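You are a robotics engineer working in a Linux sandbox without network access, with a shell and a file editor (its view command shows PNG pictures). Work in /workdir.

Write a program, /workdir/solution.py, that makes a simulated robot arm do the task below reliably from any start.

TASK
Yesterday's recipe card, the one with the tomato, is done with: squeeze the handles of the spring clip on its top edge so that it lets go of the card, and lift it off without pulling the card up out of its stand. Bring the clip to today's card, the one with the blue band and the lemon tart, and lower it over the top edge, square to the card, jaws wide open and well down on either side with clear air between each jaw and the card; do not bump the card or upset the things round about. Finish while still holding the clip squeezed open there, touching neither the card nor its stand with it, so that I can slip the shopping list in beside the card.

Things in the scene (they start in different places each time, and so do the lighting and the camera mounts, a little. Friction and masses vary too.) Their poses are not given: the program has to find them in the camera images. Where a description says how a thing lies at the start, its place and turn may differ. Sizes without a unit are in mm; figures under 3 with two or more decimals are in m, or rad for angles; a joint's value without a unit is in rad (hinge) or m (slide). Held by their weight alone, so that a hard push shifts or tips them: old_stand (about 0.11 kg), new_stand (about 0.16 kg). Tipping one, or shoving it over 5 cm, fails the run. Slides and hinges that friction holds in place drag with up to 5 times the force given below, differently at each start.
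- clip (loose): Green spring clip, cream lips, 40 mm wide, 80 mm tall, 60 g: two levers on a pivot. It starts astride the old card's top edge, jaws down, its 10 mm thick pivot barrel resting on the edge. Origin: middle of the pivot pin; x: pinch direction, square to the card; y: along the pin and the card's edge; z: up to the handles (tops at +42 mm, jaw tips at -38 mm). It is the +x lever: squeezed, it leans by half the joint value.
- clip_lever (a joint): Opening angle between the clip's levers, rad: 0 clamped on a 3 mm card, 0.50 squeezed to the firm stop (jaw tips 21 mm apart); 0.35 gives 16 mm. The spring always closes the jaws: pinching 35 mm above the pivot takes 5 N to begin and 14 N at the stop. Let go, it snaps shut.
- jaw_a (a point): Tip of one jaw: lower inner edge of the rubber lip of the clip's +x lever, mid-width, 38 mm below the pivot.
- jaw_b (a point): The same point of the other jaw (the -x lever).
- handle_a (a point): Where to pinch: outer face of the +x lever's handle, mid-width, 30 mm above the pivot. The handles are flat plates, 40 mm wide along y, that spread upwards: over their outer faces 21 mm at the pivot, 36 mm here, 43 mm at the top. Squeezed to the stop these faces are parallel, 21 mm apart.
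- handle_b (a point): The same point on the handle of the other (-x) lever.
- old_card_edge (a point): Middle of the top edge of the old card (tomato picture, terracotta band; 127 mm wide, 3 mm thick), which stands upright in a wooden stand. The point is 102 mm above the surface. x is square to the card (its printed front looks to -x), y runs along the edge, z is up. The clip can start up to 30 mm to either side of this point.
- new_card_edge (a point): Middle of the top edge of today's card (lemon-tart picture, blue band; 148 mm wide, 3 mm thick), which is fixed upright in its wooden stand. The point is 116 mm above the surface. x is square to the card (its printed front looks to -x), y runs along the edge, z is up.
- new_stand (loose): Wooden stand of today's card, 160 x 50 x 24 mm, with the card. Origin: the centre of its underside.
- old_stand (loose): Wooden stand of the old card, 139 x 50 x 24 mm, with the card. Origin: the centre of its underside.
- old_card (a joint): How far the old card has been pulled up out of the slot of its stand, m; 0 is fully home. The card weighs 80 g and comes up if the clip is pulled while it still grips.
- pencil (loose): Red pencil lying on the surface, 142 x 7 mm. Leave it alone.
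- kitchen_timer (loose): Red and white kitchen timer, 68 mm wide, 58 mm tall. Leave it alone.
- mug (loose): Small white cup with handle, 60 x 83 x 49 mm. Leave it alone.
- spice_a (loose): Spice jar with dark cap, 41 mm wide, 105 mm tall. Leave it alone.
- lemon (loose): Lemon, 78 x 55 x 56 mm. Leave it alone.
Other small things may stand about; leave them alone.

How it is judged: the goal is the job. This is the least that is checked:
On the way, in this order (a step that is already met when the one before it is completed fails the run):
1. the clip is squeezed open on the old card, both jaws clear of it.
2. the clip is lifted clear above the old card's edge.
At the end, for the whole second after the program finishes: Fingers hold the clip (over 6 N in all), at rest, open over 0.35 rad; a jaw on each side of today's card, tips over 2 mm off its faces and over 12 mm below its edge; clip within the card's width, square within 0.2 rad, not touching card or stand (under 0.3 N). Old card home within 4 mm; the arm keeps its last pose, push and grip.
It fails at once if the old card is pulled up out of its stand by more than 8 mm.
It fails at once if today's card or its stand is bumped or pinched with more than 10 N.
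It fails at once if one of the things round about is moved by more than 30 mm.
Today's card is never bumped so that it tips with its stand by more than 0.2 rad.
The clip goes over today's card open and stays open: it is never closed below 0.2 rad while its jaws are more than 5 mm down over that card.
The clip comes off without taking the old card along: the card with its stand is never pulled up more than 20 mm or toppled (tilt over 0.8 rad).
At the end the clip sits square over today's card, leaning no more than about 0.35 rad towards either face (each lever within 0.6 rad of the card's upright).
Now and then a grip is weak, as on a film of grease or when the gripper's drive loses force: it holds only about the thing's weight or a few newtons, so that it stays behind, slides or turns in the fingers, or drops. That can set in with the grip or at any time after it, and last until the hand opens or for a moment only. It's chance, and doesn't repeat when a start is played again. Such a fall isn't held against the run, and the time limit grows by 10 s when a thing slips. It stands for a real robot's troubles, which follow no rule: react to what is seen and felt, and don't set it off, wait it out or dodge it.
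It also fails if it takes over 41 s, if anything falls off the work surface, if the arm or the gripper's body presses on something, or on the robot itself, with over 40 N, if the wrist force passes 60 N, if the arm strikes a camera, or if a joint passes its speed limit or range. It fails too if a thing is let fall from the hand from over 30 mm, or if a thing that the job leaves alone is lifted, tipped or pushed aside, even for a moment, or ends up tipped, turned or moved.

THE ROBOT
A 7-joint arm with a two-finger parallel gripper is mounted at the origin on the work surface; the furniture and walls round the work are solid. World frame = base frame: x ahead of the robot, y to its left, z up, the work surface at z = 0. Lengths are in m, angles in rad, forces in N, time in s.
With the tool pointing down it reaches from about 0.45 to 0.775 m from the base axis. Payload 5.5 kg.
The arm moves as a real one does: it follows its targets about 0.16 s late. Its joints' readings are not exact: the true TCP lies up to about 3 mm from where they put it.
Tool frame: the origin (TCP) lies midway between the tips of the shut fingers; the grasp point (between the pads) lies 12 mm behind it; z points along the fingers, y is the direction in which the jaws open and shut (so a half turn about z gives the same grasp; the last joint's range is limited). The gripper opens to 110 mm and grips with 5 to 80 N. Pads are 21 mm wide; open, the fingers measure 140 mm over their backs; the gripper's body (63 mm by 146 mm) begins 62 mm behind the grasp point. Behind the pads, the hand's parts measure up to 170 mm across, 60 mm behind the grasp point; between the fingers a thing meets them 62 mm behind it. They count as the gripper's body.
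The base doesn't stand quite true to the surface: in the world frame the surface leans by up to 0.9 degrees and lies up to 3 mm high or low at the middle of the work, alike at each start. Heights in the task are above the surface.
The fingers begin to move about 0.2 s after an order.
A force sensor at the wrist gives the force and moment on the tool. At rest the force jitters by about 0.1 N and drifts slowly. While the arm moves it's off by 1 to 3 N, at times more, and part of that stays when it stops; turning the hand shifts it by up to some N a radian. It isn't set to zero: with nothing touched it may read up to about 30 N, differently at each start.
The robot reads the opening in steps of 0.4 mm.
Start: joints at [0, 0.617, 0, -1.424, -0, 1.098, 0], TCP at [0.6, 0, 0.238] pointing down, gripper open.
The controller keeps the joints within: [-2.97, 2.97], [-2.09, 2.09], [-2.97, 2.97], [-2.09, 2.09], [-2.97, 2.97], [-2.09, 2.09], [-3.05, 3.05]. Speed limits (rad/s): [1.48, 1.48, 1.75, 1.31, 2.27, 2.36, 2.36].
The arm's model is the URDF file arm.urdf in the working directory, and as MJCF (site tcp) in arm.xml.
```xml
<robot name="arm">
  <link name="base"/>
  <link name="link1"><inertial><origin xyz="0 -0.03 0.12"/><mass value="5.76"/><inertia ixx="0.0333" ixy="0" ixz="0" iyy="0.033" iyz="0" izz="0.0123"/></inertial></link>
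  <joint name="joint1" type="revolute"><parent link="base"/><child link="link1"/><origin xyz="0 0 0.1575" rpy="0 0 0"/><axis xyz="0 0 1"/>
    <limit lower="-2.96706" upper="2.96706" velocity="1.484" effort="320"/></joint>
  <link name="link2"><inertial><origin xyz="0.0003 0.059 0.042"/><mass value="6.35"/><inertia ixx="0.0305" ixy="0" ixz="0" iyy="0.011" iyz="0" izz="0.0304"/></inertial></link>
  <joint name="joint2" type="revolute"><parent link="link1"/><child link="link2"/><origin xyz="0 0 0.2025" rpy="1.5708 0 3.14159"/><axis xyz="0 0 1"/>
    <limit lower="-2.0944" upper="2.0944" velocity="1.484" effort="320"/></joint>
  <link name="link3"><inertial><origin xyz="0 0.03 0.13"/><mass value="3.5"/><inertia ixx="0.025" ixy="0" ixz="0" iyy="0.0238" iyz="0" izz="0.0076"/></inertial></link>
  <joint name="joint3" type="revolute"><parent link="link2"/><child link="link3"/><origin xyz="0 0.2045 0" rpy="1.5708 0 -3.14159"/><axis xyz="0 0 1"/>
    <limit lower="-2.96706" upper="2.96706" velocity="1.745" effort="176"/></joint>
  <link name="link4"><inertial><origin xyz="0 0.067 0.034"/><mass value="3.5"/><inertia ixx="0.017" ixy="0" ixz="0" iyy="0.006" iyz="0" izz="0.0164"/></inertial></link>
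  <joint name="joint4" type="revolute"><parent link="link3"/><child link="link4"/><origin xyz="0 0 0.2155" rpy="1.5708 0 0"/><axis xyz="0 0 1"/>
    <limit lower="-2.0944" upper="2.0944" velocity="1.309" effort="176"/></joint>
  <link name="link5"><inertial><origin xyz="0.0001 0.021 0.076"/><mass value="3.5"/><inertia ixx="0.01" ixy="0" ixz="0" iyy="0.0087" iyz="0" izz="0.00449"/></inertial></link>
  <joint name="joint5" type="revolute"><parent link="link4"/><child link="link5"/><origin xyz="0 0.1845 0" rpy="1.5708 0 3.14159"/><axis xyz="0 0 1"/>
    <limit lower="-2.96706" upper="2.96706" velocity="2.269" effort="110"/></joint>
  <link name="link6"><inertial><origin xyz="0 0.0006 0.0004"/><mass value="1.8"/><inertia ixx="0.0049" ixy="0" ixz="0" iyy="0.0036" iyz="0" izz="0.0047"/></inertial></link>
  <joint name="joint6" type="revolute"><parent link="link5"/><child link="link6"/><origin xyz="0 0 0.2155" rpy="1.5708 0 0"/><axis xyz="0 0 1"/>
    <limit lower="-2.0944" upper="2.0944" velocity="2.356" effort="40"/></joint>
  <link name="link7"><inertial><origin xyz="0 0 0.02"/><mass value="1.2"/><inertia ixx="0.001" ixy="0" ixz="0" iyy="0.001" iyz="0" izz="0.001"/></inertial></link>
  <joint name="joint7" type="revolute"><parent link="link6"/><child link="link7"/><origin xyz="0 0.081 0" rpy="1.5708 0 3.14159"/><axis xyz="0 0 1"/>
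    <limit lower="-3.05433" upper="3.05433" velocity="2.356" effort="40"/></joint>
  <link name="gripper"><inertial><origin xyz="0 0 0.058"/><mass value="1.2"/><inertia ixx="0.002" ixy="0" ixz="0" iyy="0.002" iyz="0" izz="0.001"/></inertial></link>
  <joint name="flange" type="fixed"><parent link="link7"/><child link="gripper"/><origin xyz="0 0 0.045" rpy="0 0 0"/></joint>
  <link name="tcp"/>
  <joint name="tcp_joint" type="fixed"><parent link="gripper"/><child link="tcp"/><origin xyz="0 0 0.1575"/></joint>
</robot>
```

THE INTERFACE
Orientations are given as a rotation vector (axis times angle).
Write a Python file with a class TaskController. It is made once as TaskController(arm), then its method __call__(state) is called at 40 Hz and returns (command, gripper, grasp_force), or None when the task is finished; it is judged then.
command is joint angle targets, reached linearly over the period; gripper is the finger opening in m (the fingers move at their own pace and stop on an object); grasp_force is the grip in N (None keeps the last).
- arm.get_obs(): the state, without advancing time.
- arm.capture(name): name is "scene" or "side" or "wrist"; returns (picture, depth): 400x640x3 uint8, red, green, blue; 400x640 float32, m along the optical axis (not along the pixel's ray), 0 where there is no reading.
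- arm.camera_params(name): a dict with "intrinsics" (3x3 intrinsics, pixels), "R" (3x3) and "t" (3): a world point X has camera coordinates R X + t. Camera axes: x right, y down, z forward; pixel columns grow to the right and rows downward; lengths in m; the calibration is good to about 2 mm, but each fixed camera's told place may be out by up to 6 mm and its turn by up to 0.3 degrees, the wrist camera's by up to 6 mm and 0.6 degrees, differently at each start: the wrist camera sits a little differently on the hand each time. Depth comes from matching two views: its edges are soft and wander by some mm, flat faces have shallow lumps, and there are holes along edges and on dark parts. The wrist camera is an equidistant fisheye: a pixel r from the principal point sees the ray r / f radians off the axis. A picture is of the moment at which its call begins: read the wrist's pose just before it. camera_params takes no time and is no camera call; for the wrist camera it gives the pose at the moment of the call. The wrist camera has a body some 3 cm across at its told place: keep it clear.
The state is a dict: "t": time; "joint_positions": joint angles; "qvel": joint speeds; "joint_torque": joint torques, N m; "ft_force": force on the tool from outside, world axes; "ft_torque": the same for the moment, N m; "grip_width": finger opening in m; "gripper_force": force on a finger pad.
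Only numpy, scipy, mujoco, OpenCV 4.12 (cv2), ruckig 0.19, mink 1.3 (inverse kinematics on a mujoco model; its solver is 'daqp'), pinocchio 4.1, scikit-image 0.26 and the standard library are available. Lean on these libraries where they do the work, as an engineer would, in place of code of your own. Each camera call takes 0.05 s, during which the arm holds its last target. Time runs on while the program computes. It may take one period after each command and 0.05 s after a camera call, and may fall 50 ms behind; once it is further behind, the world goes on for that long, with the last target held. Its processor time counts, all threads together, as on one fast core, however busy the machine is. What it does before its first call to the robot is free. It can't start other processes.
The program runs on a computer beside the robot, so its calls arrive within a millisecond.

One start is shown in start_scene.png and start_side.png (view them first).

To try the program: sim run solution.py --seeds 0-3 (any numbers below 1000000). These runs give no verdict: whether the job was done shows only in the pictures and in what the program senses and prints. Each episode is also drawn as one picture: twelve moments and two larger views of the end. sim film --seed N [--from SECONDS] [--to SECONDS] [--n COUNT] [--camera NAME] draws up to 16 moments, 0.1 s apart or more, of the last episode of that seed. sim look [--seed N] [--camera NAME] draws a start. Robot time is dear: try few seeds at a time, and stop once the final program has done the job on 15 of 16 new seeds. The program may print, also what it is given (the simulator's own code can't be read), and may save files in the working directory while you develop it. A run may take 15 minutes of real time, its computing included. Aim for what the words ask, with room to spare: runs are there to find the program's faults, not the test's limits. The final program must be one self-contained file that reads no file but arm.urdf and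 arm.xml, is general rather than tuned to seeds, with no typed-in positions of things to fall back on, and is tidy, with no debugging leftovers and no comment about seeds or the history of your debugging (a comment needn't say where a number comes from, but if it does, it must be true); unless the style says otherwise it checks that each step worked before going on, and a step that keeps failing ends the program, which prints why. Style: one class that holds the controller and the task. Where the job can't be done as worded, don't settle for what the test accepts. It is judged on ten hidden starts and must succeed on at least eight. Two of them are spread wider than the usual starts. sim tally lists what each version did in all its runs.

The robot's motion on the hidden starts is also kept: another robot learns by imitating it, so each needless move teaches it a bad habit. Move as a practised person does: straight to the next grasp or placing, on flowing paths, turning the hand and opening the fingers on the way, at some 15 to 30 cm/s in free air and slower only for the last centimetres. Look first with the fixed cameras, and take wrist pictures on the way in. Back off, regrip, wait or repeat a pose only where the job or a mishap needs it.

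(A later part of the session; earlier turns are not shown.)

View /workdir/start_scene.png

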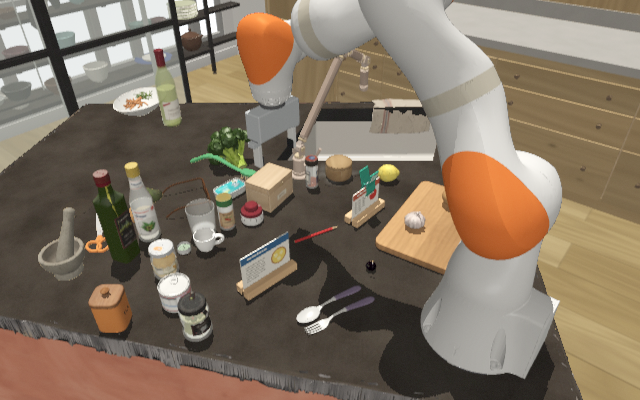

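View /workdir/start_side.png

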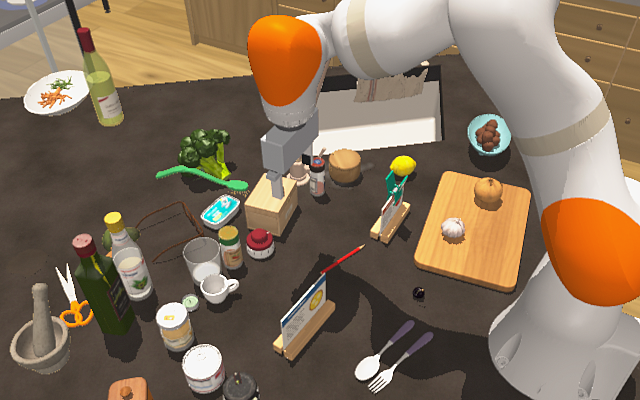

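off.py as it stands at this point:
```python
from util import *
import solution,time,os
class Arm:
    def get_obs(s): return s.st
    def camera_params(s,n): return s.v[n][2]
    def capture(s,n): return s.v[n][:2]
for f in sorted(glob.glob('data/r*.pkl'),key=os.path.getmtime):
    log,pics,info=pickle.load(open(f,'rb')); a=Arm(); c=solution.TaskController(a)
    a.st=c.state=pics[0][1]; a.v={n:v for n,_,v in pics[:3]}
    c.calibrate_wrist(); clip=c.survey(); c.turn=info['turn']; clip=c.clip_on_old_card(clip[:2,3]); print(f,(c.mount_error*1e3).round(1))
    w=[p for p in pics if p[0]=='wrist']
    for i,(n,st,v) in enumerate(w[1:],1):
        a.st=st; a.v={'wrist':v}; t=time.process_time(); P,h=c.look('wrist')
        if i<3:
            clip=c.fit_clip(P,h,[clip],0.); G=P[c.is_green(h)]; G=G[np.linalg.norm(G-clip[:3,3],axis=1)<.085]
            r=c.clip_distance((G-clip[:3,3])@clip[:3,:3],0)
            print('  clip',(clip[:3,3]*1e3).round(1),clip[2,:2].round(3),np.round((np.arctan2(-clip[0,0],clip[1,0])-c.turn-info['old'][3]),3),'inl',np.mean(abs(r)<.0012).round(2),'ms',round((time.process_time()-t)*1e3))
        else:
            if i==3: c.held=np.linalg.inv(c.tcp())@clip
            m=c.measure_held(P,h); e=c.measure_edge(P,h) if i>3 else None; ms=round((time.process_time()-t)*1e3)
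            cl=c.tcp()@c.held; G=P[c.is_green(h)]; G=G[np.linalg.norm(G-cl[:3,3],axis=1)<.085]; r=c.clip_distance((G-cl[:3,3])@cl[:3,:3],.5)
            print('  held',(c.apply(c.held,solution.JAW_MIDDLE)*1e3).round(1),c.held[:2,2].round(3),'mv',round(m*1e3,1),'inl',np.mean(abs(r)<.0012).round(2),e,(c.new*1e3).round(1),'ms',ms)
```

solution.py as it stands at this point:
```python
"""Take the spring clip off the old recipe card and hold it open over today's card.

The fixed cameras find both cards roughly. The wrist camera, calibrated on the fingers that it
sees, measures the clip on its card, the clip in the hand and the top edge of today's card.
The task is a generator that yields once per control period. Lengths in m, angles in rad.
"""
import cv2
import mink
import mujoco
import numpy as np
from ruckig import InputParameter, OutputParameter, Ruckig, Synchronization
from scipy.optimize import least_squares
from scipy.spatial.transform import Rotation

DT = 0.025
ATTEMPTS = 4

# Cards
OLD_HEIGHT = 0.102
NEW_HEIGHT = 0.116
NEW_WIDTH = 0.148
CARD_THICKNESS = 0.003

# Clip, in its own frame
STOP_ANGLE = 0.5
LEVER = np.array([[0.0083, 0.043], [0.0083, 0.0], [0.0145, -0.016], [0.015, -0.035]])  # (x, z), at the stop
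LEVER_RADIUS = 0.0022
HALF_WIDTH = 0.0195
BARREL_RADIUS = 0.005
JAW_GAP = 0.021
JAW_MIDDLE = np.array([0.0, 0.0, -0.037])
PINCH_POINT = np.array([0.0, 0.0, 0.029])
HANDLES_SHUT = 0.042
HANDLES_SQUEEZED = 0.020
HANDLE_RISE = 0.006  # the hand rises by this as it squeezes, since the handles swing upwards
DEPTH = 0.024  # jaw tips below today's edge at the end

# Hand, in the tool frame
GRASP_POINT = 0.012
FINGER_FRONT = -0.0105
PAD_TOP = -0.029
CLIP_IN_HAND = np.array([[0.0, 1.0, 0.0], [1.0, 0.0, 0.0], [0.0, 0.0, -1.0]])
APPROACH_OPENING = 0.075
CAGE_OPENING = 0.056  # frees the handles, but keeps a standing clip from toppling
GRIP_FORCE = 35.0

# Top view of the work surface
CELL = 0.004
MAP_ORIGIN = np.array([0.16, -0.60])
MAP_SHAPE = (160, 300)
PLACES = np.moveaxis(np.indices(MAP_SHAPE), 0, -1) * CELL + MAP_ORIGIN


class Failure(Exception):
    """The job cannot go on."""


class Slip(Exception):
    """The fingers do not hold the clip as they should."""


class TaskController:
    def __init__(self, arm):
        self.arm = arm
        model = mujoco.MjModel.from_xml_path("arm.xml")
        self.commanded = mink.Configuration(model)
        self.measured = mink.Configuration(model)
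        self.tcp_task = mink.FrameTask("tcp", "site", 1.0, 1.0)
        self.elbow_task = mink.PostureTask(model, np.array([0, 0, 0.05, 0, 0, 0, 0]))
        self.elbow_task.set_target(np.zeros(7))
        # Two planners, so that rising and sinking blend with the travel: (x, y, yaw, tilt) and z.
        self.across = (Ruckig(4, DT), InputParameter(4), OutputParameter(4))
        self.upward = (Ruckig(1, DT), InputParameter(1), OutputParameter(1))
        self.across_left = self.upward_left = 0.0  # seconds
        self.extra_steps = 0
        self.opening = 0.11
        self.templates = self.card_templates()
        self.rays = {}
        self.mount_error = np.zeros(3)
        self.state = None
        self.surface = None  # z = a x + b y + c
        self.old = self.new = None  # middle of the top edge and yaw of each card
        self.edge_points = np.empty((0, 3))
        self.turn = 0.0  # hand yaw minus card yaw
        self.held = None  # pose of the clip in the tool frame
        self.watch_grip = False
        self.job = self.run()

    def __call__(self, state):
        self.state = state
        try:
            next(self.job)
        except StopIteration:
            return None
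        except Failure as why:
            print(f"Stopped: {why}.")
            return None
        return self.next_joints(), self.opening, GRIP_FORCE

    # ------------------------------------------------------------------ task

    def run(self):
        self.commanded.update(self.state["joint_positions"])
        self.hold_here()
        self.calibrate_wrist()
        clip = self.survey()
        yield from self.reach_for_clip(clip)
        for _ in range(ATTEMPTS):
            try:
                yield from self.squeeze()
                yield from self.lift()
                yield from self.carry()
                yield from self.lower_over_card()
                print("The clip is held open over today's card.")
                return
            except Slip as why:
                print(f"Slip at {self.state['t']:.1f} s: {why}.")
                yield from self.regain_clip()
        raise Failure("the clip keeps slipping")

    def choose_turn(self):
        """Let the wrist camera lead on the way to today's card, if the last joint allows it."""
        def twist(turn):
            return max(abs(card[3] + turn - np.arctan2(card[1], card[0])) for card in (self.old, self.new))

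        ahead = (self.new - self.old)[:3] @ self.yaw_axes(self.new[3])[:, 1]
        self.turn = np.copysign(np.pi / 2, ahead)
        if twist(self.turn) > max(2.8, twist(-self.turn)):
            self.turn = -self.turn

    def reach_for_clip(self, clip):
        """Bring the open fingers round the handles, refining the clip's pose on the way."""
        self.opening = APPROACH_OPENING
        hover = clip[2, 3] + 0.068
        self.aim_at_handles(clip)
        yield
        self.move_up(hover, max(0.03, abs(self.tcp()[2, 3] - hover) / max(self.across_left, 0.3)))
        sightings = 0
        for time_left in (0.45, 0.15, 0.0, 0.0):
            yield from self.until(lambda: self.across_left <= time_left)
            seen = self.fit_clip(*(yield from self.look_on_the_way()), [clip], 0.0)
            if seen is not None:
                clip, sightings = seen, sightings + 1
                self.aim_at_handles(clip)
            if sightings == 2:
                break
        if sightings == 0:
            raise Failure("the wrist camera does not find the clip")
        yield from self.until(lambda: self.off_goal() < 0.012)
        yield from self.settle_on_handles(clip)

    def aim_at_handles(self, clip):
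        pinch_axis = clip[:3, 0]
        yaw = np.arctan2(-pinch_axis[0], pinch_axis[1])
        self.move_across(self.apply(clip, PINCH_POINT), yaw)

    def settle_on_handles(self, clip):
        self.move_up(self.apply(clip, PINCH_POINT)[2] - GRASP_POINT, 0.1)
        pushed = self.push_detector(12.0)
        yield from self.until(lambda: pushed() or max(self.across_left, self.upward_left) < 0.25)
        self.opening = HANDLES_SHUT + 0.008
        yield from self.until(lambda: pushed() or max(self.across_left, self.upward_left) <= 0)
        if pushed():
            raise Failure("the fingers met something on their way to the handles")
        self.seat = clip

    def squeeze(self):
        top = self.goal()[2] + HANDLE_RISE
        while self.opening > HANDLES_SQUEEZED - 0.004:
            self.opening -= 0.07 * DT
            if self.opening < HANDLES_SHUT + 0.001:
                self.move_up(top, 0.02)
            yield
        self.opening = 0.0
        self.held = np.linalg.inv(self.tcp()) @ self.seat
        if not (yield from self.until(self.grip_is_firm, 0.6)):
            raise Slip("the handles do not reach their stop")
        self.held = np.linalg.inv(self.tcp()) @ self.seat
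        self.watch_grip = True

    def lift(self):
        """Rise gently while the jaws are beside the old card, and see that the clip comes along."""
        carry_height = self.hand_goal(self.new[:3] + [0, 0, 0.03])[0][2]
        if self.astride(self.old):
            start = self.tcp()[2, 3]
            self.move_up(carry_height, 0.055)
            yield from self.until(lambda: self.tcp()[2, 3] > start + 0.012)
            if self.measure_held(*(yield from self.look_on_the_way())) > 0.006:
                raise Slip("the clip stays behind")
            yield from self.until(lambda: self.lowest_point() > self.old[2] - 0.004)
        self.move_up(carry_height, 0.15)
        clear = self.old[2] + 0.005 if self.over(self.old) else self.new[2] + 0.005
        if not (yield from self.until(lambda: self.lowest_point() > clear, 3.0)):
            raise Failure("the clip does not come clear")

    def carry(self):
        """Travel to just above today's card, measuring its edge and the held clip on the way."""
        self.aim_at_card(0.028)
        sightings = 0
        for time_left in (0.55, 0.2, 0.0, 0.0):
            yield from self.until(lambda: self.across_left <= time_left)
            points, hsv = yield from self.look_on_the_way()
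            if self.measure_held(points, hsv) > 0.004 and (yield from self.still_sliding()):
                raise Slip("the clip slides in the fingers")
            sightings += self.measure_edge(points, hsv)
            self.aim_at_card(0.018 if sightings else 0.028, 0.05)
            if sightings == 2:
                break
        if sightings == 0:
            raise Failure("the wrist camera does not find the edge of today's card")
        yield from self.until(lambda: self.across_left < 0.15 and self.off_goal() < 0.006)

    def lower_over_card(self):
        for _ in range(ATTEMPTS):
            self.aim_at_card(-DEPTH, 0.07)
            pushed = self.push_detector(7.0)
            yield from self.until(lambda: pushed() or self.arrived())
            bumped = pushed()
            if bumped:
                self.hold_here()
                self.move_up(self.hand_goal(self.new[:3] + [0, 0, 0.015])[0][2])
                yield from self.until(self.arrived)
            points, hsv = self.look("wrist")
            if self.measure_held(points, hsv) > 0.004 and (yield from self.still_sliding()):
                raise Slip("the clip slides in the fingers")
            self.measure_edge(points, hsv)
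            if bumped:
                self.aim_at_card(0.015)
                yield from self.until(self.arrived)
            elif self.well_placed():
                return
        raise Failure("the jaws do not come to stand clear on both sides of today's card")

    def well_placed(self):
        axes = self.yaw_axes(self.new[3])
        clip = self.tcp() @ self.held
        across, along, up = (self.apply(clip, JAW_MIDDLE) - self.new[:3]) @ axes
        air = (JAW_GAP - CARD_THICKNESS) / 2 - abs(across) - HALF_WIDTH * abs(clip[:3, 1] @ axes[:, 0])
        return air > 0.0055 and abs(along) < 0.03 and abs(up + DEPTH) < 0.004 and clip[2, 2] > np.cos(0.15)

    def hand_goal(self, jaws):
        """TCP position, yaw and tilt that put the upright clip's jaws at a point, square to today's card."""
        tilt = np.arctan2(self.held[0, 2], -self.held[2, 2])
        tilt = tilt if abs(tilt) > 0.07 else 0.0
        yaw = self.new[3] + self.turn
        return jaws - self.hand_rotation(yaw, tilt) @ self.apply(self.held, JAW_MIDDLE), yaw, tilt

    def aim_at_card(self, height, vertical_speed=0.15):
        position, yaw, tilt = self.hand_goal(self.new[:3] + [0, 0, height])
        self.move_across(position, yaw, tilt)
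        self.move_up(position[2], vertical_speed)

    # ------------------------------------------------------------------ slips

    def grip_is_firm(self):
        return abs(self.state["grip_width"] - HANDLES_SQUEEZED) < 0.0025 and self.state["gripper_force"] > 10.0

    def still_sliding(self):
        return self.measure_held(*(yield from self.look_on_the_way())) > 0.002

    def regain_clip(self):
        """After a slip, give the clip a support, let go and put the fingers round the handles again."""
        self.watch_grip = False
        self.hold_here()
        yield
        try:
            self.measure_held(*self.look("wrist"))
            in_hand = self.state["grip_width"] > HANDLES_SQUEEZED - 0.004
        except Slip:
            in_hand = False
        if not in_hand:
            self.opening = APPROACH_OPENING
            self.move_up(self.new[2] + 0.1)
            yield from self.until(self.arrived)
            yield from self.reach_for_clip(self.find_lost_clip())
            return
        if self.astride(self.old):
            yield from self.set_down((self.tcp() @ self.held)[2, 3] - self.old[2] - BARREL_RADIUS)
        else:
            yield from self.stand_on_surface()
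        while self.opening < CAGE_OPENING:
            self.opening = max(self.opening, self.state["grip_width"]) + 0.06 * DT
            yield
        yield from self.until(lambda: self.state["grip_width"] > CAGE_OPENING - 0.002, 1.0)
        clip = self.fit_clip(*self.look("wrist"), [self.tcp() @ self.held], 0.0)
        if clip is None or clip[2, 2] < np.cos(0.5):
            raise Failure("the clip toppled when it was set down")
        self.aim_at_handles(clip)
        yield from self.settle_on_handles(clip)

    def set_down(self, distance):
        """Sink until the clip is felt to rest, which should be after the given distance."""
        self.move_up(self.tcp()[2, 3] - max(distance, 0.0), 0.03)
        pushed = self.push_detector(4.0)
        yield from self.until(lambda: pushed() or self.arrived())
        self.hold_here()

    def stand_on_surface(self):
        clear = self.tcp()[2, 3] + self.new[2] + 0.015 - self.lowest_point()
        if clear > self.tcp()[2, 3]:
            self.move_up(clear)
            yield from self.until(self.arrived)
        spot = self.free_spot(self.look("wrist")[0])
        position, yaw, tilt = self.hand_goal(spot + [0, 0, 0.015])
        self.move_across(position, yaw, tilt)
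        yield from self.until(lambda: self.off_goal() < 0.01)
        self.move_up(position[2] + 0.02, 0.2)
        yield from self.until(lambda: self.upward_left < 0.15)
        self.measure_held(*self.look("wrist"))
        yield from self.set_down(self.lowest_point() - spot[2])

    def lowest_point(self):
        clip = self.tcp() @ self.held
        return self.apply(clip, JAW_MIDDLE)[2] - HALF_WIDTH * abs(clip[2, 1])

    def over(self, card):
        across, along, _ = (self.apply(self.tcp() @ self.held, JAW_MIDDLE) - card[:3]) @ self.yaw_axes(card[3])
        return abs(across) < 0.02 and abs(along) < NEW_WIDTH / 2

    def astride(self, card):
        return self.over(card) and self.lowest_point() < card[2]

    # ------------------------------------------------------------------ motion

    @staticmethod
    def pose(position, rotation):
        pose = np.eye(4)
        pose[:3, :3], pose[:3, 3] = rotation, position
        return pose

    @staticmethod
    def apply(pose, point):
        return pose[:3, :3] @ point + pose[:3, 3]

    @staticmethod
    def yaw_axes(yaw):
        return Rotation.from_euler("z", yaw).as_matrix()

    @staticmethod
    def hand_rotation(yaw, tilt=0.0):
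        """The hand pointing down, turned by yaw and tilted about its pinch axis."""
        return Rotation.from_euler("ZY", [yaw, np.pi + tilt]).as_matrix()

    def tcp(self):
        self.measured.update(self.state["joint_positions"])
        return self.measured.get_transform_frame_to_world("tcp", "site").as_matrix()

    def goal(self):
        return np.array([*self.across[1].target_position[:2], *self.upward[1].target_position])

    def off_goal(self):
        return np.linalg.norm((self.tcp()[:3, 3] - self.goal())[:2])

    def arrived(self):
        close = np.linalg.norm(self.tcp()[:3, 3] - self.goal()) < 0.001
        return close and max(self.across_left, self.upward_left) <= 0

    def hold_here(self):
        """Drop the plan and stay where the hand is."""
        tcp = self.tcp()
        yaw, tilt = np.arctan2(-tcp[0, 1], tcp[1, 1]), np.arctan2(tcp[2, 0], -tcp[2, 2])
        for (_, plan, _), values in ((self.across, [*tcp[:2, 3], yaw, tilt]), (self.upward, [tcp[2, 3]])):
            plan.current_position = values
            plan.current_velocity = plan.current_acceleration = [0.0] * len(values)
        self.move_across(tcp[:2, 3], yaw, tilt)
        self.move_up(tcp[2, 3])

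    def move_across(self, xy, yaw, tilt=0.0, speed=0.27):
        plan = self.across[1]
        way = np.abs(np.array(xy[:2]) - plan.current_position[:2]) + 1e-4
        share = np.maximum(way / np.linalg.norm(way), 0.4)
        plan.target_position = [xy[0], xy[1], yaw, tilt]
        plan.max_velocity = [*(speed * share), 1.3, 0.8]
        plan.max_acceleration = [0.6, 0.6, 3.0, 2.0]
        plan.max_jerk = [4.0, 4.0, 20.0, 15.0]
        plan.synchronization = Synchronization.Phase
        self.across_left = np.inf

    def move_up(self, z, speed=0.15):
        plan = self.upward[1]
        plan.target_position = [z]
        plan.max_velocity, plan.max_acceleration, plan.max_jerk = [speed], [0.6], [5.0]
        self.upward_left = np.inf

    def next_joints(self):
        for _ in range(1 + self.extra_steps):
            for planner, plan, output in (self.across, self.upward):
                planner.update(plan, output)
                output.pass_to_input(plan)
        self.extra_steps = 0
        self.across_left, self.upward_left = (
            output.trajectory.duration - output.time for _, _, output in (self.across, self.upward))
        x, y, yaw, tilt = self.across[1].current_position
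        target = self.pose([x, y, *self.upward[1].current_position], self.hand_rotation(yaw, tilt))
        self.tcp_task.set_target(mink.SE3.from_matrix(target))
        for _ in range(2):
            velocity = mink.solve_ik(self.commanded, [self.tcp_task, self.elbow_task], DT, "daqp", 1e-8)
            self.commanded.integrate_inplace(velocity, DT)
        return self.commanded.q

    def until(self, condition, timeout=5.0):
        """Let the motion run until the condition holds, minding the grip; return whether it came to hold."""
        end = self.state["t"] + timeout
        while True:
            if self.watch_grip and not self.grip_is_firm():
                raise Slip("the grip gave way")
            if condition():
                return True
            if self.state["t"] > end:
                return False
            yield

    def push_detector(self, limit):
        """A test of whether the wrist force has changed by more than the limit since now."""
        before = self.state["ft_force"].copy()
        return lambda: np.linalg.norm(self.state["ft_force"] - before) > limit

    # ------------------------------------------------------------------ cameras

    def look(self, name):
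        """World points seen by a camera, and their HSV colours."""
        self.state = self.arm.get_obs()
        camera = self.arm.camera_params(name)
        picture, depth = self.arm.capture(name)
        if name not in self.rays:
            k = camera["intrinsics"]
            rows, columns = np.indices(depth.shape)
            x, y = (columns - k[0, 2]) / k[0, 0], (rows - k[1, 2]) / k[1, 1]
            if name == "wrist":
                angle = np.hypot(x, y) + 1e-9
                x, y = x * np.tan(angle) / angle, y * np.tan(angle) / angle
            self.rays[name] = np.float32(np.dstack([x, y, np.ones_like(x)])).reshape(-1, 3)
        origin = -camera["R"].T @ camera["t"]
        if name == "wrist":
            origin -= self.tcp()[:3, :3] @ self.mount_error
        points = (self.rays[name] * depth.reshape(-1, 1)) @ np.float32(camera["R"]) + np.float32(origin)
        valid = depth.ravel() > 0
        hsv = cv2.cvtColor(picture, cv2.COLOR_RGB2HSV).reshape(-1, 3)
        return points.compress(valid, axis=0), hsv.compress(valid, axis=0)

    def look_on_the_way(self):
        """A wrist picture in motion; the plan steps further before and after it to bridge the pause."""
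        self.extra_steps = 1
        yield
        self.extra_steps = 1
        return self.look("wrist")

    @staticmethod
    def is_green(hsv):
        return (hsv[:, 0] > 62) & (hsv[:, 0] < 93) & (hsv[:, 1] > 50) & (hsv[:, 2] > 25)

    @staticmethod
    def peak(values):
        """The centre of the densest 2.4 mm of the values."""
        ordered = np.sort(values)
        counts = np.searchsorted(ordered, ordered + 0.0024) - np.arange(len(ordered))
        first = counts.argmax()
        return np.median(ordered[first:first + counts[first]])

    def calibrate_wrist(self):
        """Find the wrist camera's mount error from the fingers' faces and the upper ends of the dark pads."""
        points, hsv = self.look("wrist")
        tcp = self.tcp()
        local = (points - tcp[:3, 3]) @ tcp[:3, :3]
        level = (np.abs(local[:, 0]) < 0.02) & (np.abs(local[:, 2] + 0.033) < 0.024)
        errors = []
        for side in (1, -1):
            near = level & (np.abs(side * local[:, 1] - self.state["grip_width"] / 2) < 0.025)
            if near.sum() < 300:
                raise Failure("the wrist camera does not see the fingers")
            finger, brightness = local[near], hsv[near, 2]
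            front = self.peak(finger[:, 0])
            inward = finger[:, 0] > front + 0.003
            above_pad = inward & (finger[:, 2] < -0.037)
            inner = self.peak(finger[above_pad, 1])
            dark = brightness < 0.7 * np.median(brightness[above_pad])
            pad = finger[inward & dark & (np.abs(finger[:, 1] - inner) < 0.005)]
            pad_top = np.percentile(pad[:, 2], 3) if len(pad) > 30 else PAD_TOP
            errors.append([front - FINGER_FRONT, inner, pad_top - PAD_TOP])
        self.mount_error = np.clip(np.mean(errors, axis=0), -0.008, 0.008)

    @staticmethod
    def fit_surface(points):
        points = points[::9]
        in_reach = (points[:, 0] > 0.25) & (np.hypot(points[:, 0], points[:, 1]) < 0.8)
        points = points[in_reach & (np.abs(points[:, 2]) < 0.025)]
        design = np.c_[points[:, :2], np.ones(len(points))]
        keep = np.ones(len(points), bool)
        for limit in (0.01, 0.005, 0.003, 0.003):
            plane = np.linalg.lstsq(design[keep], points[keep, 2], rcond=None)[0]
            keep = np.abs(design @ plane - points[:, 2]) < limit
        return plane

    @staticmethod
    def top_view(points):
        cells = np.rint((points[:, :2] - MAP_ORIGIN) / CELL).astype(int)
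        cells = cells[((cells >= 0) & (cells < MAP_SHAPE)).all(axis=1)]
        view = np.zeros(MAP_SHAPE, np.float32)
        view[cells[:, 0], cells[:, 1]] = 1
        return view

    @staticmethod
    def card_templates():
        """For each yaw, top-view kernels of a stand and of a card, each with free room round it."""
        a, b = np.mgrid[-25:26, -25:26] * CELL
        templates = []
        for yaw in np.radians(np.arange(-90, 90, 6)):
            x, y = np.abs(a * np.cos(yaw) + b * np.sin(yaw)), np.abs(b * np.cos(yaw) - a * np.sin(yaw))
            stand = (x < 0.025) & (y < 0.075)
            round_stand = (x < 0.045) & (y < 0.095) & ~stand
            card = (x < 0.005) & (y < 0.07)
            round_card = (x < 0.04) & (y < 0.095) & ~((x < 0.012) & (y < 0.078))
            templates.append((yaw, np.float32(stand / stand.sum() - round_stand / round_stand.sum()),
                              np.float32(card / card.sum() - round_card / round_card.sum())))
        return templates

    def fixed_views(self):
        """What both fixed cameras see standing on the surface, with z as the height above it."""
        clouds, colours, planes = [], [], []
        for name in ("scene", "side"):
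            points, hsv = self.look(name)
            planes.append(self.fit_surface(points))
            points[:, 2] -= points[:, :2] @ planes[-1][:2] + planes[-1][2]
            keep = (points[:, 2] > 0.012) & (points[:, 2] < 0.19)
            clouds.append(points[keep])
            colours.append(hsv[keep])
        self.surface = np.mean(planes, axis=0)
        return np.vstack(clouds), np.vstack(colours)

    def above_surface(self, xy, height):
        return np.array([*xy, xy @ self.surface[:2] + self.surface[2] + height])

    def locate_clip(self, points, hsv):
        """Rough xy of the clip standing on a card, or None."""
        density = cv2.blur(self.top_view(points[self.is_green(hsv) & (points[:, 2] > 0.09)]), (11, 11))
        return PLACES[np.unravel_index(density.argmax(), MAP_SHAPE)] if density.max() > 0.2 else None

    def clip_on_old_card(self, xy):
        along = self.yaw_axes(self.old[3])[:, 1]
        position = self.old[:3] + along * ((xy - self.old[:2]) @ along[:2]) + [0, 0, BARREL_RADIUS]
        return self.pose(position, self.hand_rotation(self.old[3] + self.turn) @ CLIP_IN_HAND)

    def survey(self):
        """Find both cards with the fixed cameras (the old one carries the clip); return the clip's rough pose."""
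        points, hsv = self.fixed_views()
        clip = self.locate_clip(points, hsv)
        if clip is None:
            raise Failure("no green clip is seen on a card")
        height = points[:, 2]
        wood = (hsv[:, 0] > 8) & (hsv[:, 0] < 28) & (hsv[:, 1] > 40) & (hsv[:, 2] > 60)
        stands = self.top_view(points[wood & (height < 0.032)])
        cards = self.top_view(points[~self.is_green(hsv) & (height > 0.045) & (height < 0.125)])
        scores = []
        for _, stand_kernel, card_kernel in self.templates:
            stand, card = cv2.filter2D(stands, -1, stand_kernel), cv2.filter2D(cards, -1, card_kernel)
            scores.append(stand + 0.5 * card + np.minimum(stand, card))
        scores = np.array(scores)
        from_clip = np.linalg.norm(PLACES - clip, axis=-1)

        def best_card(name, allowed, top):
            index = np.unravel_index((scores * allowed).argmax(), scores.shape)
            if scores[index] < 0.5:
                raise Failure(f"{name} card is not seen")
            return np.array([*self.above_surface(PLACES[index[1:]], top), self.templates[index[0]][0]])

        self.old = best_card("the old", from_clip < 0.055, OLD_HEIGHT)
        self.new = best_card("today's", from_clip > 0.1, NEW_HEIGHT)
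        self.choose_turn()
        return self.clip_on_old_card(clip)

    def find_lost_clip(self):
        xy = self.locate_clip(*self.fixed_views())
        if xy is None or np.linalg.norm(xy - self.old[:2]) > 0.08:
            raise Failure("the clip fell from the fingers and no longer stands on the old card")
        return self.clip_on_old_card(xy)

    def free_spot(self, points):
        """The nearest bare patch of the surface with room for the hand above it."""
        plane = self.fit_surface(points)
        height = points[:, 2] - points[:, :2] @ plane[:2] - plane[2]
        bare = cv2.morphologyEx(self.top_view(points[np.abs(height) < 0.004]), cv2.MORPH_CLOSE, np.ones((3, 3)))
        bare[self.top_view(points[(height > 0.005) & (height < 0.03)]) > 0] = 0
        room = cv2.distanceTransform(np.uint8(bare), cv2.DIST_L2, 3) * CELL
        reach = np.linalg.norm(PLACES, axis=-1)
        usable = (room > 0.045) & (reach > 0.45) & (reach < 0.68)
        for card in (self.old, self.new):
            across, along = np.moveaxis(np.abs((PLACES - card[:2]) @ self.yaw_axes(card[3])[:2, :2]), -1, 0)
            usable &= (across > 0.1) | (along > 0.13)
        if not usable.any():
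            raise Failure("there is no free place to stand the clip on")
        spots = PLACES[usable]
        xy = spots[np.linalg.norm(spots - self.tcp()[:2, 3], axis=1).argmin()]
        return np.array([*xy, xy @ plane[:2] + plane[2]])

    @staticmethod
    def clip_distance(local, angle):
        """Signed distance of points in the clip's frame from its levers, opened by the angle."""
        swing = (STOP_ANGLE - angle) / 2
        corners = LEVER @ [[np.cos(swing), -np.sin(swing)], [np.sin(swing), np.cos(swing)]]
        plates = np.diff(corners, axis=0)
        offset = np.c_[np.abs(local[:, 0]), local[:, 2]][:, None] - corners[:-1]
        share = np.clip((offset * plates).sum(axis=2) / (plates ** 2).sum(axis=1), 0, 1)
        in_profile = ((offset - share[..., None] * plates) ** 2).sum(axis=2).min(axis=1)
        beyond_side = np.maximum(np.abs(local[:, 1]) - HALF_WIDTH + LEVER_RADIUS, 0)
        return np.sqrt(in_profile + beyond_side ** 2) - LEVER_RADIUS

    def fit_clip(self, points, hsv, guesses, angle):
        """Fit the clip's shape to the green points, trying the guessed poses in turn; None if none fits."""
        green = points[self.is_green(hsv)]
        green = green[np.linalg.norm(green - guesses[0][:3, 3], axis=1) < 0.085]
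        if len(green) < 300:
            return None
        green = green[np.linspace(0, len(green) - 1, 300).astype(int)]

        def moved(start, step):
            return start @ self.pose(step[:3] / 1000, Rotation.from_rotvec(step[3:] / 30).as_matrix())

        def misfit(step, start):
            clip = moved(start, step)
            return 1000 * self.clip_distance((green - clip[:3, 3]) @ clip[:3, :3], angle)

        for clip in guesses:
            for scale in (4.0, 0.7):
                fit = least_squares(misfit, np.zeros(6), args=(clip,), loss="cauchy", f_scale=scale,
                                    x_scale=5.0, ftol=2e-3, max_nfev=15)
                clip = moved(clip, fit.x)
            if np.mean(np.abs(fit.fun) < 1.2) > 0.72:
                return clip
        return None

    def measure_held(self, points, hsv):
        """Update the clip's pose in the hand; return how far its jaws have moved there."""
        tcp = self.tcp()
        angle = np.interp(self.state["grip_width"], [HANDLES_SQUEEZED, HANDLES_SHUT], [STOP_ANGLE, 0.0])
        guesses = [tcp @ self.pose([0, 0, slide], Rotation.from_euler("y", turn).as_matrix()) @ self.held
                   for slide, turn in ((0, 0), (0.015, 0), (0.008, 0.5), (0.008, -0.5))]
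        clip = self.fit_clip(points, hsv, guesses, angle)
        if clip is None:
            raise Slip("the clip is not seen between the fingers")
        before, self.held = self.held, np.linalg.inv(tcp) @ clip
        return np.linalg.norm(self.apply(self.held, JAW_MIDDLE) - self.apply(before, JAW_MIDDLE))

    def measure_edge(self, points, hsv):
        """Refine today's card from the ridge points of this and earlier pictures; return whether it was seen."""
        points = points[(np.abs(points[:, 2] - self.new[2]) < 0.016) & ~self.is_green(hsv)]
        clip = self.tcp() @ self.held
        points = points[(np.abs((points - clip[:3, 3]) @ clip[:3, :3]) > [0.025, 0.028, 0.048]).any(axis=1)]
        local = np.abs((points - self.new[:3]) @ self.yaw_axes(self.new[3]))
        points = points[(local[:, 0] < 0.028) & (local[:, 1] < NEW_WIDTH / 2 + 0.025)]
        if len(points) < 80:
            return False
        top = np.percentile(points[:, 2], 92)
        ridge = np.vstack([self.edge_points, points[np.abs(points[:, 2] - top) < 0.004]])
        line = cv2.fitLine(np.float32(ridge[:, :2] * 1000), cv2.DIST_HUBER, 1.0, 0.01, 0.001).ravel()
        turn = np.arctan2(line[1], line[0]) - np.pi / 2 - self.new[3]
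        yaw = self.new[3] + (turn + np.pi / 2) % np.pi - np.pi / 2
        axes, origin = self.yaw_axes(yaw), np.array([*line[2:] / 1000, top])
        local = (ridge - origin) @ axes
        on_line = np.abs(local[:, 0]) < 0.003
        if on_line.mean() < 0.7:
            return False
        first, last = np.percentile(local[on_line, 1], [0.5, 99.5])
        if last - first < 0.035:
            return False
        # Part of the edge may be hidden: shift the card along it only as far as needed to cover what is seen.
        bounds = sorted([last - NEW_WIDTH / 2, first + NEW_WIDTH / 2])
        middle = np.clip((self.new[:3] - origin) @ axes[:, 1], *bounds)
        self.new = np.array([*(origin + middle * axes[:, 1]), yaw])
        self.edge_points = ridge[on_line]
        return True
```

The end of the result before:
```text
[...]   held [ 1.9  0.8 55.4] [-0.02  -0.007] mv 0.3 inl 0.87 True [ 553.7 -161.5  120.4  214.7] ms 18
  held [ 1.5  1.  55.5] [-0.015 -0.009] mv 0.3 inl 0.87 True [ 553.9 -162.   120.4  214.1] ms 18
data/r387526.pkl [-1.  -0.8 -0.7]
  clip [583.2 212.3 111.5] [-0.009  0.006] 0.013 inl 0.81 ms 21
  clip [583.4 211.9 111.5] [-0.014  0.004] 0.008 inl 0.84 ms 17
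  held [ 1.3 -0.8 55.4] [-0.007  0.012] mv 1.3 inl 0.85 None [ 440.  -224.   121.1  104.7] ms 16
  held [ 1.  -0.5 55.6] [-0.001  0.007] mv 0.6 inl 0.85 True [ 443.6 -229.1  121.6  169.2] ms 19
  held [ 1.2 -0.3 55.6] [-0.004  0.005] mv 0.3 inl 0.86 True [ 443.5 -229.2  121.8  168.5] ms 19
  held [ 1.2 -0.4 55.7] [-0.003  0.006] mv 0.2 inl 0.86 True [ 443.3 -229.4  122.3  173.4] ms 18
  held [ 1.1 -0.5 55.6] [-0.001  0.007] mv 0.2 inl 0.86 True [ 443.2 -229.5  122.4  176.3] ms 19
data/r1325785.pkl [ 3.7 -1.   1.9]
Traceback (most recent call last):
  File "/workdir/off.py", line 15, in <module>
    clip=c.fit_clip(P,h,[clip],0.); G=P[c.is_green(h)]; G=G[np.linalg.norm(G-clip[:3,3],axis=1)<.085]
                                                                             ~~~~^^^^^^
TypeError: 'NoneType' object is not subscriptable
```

```bash
cd /workdir; python - <<'E'
s=open('solution.py').read()
s=s.replace("""        clip = self.survey()
        self.choose_turn()
""","""        clip = self.survey()
""")
s=s.replace("""    @staticmethod
    def clip_distance(local, angle):
        \"\"\"Signed distance of points in the clip's frame from its levers, opened by the angle.\"\"\"
        swing = (STOP_ANGLE - angle) / 2
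        corners = LEVER @ [[np.cos(swing), -np.sin(swing)], [np.sin(swing), np.cos(swing)]]
""","""    @staticmethod
    def clip_distance(local, corners):
        \"\"\"Signed distance of points in the clip's frame from two mirrored levers with the given profile.\"\"\"
""")
s=s.replace("""        def moved(start, step):""","""        swing = (STOP_ANGLE - angle) / 2
        corners = LEVER @ [[np.cos(swing), -np.sin(swing)], [np.sin(swing), np.cos(swing)]]

        def on_handle_tops(start):
            local = (green - start[:3, 3]) @ start[:3, :3]
            top = np.percentile(local[:, 2], 97)
            middle = np.percentile(local[local[:, 2] > top - 0.015, :2], [3, 97], axis=0).mean(axis=0)
            return start @ self.pose([*middle, top - corners[0, 1] - LEVER_RADIUS], np.eye(3))

        def moved(start, step):""")
s=s.replace("@ clip[:3, :3], angle)","@ clip[:3, :3], corners)")
s=s.replace("""            for scale in (4.0, 0.7):
""","""            for scale in (2.0, 0.7):
                clip = on_handle_tops(clip)
""")
s=s.replace("""        guesses = [tcp @ self.pose([0, 0, slide], Rotation.from_euler("y", turn).as_matrix()) @ self.held
                   for slide, turn in ((0, 0), (0.015, 0), (0.008, 0.5), (0.008, -0.5))]
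""","""        guesses = [tcp @ self.pose([0, 0, 0], Rotation.from_euler("y", turn).as_matrix()) @ self.held
                   for turn in (0.0, 0.5, -0.5)]
""")
open('solution.py','w').write(s)
s=open('off.py').read()
s=s.replace("clip[:3,:3],0)","clip[:3,:3],L0)").replace("cl[:3,:3],.5)","cl[:3,:3],solution.LEVER)").replace("class Arm","L0=solution.LEVER@[[np.cos(.25),-np.sin(.25)],[np.sin(.25),np.cos(.25)]]\nclass Arm")
open('off.py','w').write(s)
E
OMP_NUM_THREADS=1 python off.py
```

```text
data/r1110586.pkl [1.4 3.5 0. ]
  clip [ 483.9 -160.3  113.8] [-0.017 -0.014] -0.018 inl 0.82 ms 25
  clip [ 484.1 -159.7  113.2] [-0.013  0.008] -0.009 inl 0.85 ms 22
  held [ 2.  -0.3 55.2] [-0.008  0.004] mv 1.0 inl 0.86 None [ 504.   268.   113.7 -104.7] ms 18
  held [ 2.2  0.2 55.3] [-0.013 -0.003] mv 0.6 inl 0.86 True [504.3 260.1 121.2 -61.6] ms 22
  held [ 2.1  0.2 55.3] [-0.012 -0.002] mv 0.1 inl 0.86 True [504.8 260.  123.8 -70.6] ms 19
data/r2308954.pkl [ 2.4 -2.7 -0.4]
  clip [486.6 178.1 112.9] [0.022 0.018] -0.004 inl 0.85 ms 21
  clip [487.6 177.6 112.6] [0.024 0.009] -0.0 inl 0.84 ms 22
  held [ 1.8  1.  55.3] [-0.018 -0.009] mv 0.7 inl 0.87 None [ 544.  -160.   111.1  209.4] ms 18
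  held [ 1.8  0.9 55.5] [-0.019 -0.008] mv 0.2 inl 0.87 True [ 553.3 -159.5  120.3  217.9] ms 22
  held [ 1.6  1.  55.6] [-0.015 -0.009] mv 0.2 inl 0.87 True [ 553.  -159.6  120.3  215.6] ms 19
  held [ 1.9  0.8 55.4] [-0.02  -0.007] mv 0.3 inl 0.87 True [ 553.7 -161.5  120.4  214.7] ms 23
  held [ 1.6  1.  55.5] [-0.015 -0.009] mv 0.3 inl 0.87 True [ 553.9 -162.   120.4  214.1] ms 23
data/r387526.pkl [-1.  -0.8 -0.7]
  clip [583.2 212.3 111.5] [-0.009  0.007] 0.013 inl 0.81 ms 22
  clip [583.4 211.9 111.5] [-0.014  0.004] 0.009 inl 0.84 ms 21
  held [ 1.3 -0.8 55.4] [-0.007  0.012] mv 1.3 inl 0.85 None [ 440.  -224.   121.1  104.7] ms 19
  held [ 1.  -0.5 55.6] [-0.001  0.007] mv 0.6 inl 0.85 True [ 443.6 -229.1  121.6  169.2] ms 22
  held [ 1.2 -0.3 55.6] [-0.004  0.005] mv 0.3 inl 0.86 True [ 443.5 -229.2  121.8  168.5] ms 20
  held [ 1.2 -0.4 55.7] [-0.003  0.006] mv 0.2 inl 0.86 True [ 443.3 -229.4  122.3  173.4] ms 24
  held [ 1.1 -0.5 55.6] [-0.002  0.007] mv 0.2 inl 0.86 True [ 443.2 -229.5  122.4  176.3] ms 21
data/r1325785.pkl [ 3.7 -1.   1.9]
  clip [ 463.8 -173.2  114.7] [-0.007  0.013] -0.001 inl 0.84 ms 22
  clip [ 464.  -173.   113.8] [-0.02  0.01] -0.009 inl 0.85 ms 22
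  held [ 2.3 -1.4 55.3] [-0.013  0.015] mv 0.6 inl 0.85 None [ 472.   240.   112.9 -209.4] ms 21
  held [ 2.2 -1.1 55.4] [-0.01   0.008] mv 0.4 inl 0.86 True [ 475.1  227.4  121.2 -221. ] ms 21
  held [ 2.1 -0.9 55.6] [-0.009  0.007] mv 0.3 inl 0.86 True [ 474.5  227.5  121.3 -206.8] ms 18
  held [ 2.1 -0.8 55.5] [-0.009  0.006] mv 0.1 inl 0.86 True [ 474.5  227.5  121.4 -204.7] ms 20
  held [ 2.4 -1.2 55.5] [-0.015  0.012] mv 0.6 inl 0.86 True [ 474.4  227.5  121.7 -201.5] ms 23
data/r1190878.pkl [-1.9 -0.6  6. ]
  clip [ 502.  -214.9  113.2] [ 0.025 -0.006] -0.016 inl 0.77 ms 23
  clip [ 502.7 -214.7  113.4] [0.021 0.01 ] 0.005 inl 0.83 ms 19
  held [ 0.7  1.5 57.6] [ 0.003 -0.021] mv 0.8 inl 0.86 None [ 436.   212.   114.6 -314.2] ms 20
  held [ 0.9  1.2 57.6] [ 0.    -0.014] mv 0.4 inl 0.85 True [ 440.3  210.8  121.1 -265.7] ms 21
  held [ 1.2  1.3 57.5] [-0.005 -0.016] mv 0.4 inl 0.85 True [ 440.4  210.8  121.4 -264. ] ms 21
  held [ 1.4  1.2 57.5] [-0.006 -0.015] mv 0.3 inl 0.85 True [ 440.4  210.8  121.4 -265.1] ms 20
  held [ 1.5  1.2 57.6] [-0.011 -0.017] mv 0.2 inl 0.86 True [ 440.5  210.8  121.4 -265.9] ms 21
data/r1175371.pkl [-4.5 -1.9  4.4]
  clip [459.1 254.7 113.1] [-0.01  -0.012] 0.011 inl 0.78 ms 21
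  clip [459.9 254.8 112.4] [-0.012 -0.008] 0.002 inl 0.84 ms 22
  held [ 0.7 -2.  57.5] [0.002 0.024] mv 1.1 inl 0.84 None [ 516.   -44.   118.3 -209.4] ms 20
  held [ 0.3 -1.8 57.6] [0.008 0.022] mv 0.4 inl 0.83 True [ 516.3  -51.   120.1 -240. ] ms 23
  held [ 0.4 -1.8 57.7] [0.009 0.022] mv 0.1 inl 0.83 True [ 516.4  -51.   120.8 -235.6] ms 22
  held [ 0.7 -1.5 57.6] [0.002 0.019] mv 0.4 inl 0.84 True [ 516.7  -51.1  120.9 -232.9] ms 24
  held [ 0.4 -1.7 57.6] [0.01  0.021] mv 0.4 inl 0.84 True [ 516.8  -51.3  120.9 -234.2] ms 25
data/r1442011.pkl [-0.9 -2.4 -2.9]
  clip [ 512.  -180.1  113.3] [ 0.02  -0.012] -0.004 inl 0.85 ms 20
  clip [ 512.9 -180.1  113.2] [0.011 0.006] 0.008 inl 0.85 ms 21
  held [ 0.6  1.6 57.7] [ 0.006 -0.02 ] mv 1.3 inl 0.87 None [ 436.   228.   122.2 -418.9] ms 21
  held [ 1.   1.1 57.8] [ 0.002 -0.012] mv 0.6 inl 0.86 True [ 432.6  218.7  121.6 -382. ] ms 19
  held [ 0.9  1.  57.8] [ 0.005 -0.011] mv 0.2 inl 0.85 True [ 432.4  218.7  121.7 -380.2] ms 20
  held [ 1.3  1.2 57.9] [-0.004 -0.014] mv 0.5 inl 0.85 True [ 432.4  218.8  121.8 -381.1] ms 22
  held [ 1.3  1.2 57.8] [-0.002 -0.013] mv 0.1 inl 0.87 True [ 432.3  218.7  121.8 -381.7] ms 19
data/r952269.pkl [-0.8  1.4 -0.2]
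  clip [480.5 -57.8 113. ] [0.015 0.022] -0.007 inl 0.84 ms 24
  clip [481.2 -57.5 113. ] [0.012 0.015] -0.002 inl 0.84 ms 22
  held [ 1.9  1.6 57.6] [-0.02  -0.023] mv 0.9 inl 0.85 None [564.  100.  115.5 314.2] ms 22
  held [ 1.6  1.2 57.8] [-0.014 -0.017] mv 0.6 inl 0.84 True [568.8 101.5 119.1 303.8] ms 24
  held [ 1.8  1.  57.6] [-0.017 -0.015] mv 0.3 inl 0.84 True [569.2 100.9 119.6 302.2] ms 23
  held [ 1.4  1.  57.7] [-0.01  -0.014] mv 0.4 inl 0.85 True [570.4  97.7 119.7 301.5] ms 23
  held [ 1.8  1.  57.7] [-0.016 -0.014] mv 0.4 inl 0.84 True [570.8  96.8 119.7 302.1] ms 23
data/r2230882.pkl [2.8 3.1 4.2]
  clip [503.9 -38.  112.8] [0.024 0.005] -0.006 inl 0.82 ms 23
  clip [504.6 -38.  112.8] [0.015 0.007] 0.006 inl 0.86 ms 20
  held [ 1.2  1.8 57.5] [-0.002 -0.019] mv 0.8 inl 0.85 None [484.  248.  117.5 314.2] ms 20
  held [ 1.6  1.6 57.6] [-0.011 -0.017] mv 0.5 inl 0.85 True [480.2 246.6 120.8 342.8] ms 24
  held [ 1.2  1.2 57.7] [-0.003 -0.013] mv 0.6 inl 0.85 True [480.8 245.2 121.2 341.7] ms 21
  held [ 1.5  1.4 57.6] [-0.007 -0.014] mv 0.4 inl 0.85 True [482.8 240.  120.8 342.9] ms 22
  held [ 1.5  1.4 57.7] [-0.009 -0.013] mv 0.1 inl 0.85 True [483.3 238.9 120.9 343.2] ms 23
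data/r1364899.pkl [ 4.2 -1.8  3.4]
  clip [570.1 120.7 111.8] [-0.024  0.006] 0.002 inl 0.83 ms 21
  clip [570.7 121.  111.7] [-0.021  0.002] 0.007 inl 0.84 ms 20
  held [ 0.6 -2.3 57.6] [0.001 0.024] mv 0.8 inl 0.85 None [ 480.  -252.   118.2 -314.2] ms 19
  held [ 1.2 -1.6 57.7] [-0.006  0.016] mv 0.9 inl 0.85 True [ 484.  -253.2  121.5 -288.8] ms 25
  held [ 0.7 -1.7 57.6] [-0.001  0.016] mv 0.5 inl 0.85 True [ 483.7 -253.9  121.8 -290.4] ms 21
  held [ 0.7 -2.1 57.7] [0.002 0.021] mv 0.3 inl 0.85 True [ 483.4 -255.   122.1 -286.8] ms 24
  held [ 0.7 -1.9 57.8] [-0.     0.018] mv 0.2 inl 0.86 True [ 483.4 -255.1  122.3 -284.1] ms 22
data/r658800.pkl [ 0.6  1.9 -0.3]
  clip [378.5 294.6 114.5] [-0.025 -0.004] 0.0 inl 0.83 ms 20
  clip [378.9 295.  113.9] [-0.023 -0.005] 0.001 inl 0.86 ms 22
  held [ 0.8 -1.7 57.6] [0.    0.022] mv 0.4 inl 0.85 None [ 540.  -100.   119.4 -104.7] ms 21
  held [ 0.8 -1.6 57.5] [-0.    0.02] mv 0.1 inl 0.84 True [ 538.2 -105.1  120.5 -111.3] ms 24
  held [ 0.9 -1.6 57.6] [-0.003  0.021] mv 0.1 inl 0.84 True [ 538.4 -105.1  121.  -107.6] ms 22
  held [ 0.8 -1.4 57.7] [-0.002  0.017] mv 0.2 inl 0.84 True [ 538.8 -105.5  120.8 -108.5] ms 25
  held [ 0.7 -1.4 57.6] [0.003 0.017] mv 0.2 inl 0.85 True [ 538.9 -106.   120.7 -108.3] ms 26
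data/r1154033.pkl [-0.7 -2.8 -0.3]
  clip [ 435.7 -191.7  114. ] [ 0.011 -0.004] -0.009 inl 0.86 ms 24
  clip [ 436.  -191.2  113.8] [ 0.011 -0.014] -0.003 inl 0.86 ms 21
  held [ 0.6  1.  57.5] [ 0.01  -0.014] mv 1.0 inl 0.87 None [560.  224.  111.6 418.9] ms 20
  held [ 0.9  0.6 57.6] [ 0.006 -0.007] mv 0.5 inl 0.85 True [561.4 224.6 119.6 385. ] ms 21
  held [ 0.7  0.5 57.6] [ 0.009 -0.006] mv 0.2 inl 0.85 True [561.6 224.7 120.1 383.4] ms 22
  held [ 0.5  0.5 57.8] [ 0.011 -0.006] mv 0.3 inl 0.86 True [565.  216.8 120.4 384.4] ms 22
  held [ 0.7  0.5 57.7] [ 0.008 -0.006] mv 0.1 inl 0.86 True [565.8 215.1 120.3 385.3] ms 21
data/r1485063.pkl [-2.9 -0.2 -2.6]
  clip [582.6  44.2 112.1] [-0.018 -0.007] 0.002 inl 0.85 ms 22
  clip [582.9  43.7 111.9] [-0.009 -0.005] -0.001 inl 0.85 ms 21
  held [ 0.6 -1.9 57.5] [0.001 0.029] mv 1.0 inl 0.84 None [ 536.  -168.   117.4 -314.2] ms 25
  held [ 0.4 -1.1 57.7] [0.006 0.018] mv 0.9 inl 0.85 True [ 539.  -172.4  121.4 -293.8] ms 22
  held [ 0.4 -1.3 57.7] [0.005 0.02 ] mv 0.2 inl 0.85 True [ 539.  -172.7  121.5 -295.2] ms 24
  held [ 0.4 -1.4 57.7] [0.002 0.02 ] mv 0.1 inl 0.85 True [ 538.8 -173.2  121.5 -290.9] ms 23
  held [ 0.8 -1.4 57.8] [-0.004  0.02 ] mv 0.4 inl 0.84 True [ 538.8 -173.2  121.6 -289.7] ms 24
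data/r2299444.pkl [-0.5 -3.3 -1.3]
  clip [ 487.2 -134.7  113. ] [0.006 0.003] -0.008 inl 0.83 ms 22
  clip [ 487.6 -134.5  113.6] [ 0.005 -0.004] 0.008 inl 0.82 ms 24
  held [ 0.9  1.7 57.5] [ 0.002 -0.026] mv 1.8 inl 0.86 None [ 452.    68.   121.2 -418.9] ms 21
  held [ 0.9  1.1 57.6] [ 0.001 -0.015] mv 0.7 inl 0.87 True [ 459.6   64.6  122.2 -416.8] ms 24
  held [ 1.1  0.9 57.6] [-0.001 -0.013] mv 0.3 inl 0.86 True [ 459.6   64.7  121.6 -416.4] ms 24
  held [ 0.9  1.  57.7] [ 0.002 -0.016] mv 0.3 inl 0.87 True [ 459.7   64.6  121.7 -413.3] ms 23
  held [ 1.1  0.9 57.4] [ 0.001 -0.012] mv 0.3 inl 0.87 True [ 459.8   64.6  121.6 -411.4] ms 27
data/r1017288.pkl [ 2.1 -2.1  0.6]
  clip [588.1 -84.5 111.6] [ 0.021 -0.012] -0.006 inl 0.85 ms 22
  clip [588.5 -84.3 111.9] [ 0.023 -0.005] 0.006 inl 0.84 ms 23
  held [ 0.8  1.4 57.6] [ 0.004 -0.015] mv 0.3 inl 0.88 None [456.   84.  115.1 209.4] ms 20
  held [ 0.9  1.  57.6] [ 0.002 -0.011] mv 0.4 inl 0.87 True [456.9  74.6 121.1 197. ] ms 21
  held [ 0.6  1.  57.7] [ 0.007 -0.011] mv 0.3 inl 0.87 True [456.8  74.6 121.  198.2] ms 22
  held [ 0.9  0.9 57.6] [-0.   -0.01] mv 0.3 inl 0.88 True [456.8  74.5 121.1 198. ] ms 23
  held [ 0.4  1.  57.7] [ 0.01  -0.011] mv 0.6 inl 0.87 True [457.   73.8 121.1 197.6] ms 21
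data/r633689.pkl [-1.9  4.9 -2.5]
  clip [ 477.8 -206.8  114.1] [0.022 0.018] 0.004 inl 0.84 ms 22
  clip [ 478.5 -207.   113.4] [0.02  0.026] -0.002 inl 0.86 ms 21
  held [ 1.9  1.4 57.5] [-0.018 -0.018] mv 1.2 inl 0.85 None [488.  144.  114.5 314.2] ms 18
  held [ 2.3  1.  57.6] [-0.023 -0.012] mv 0.6 inl 0.84 True [493.3 140.1 120.4 366.1] ms 23
  held [ 1.8  1.2 57.7] [-0.014 -0.015] mv 0.5 inl 0.84 True [493.6 139.6 120.8 365.9] ms 20
  held [ 1.9  1.1 57.7] [-0.018 -0.014] mv 0.1 inl 0.85 True [494.4 138.7 120.7 364.9] ms 23
  held [ 1.9  1.2 57.6] [-0.016 -0.014] mv 0.1 inl 0.84 True [494.6 138.5 120.7 364.7] ms 21
```

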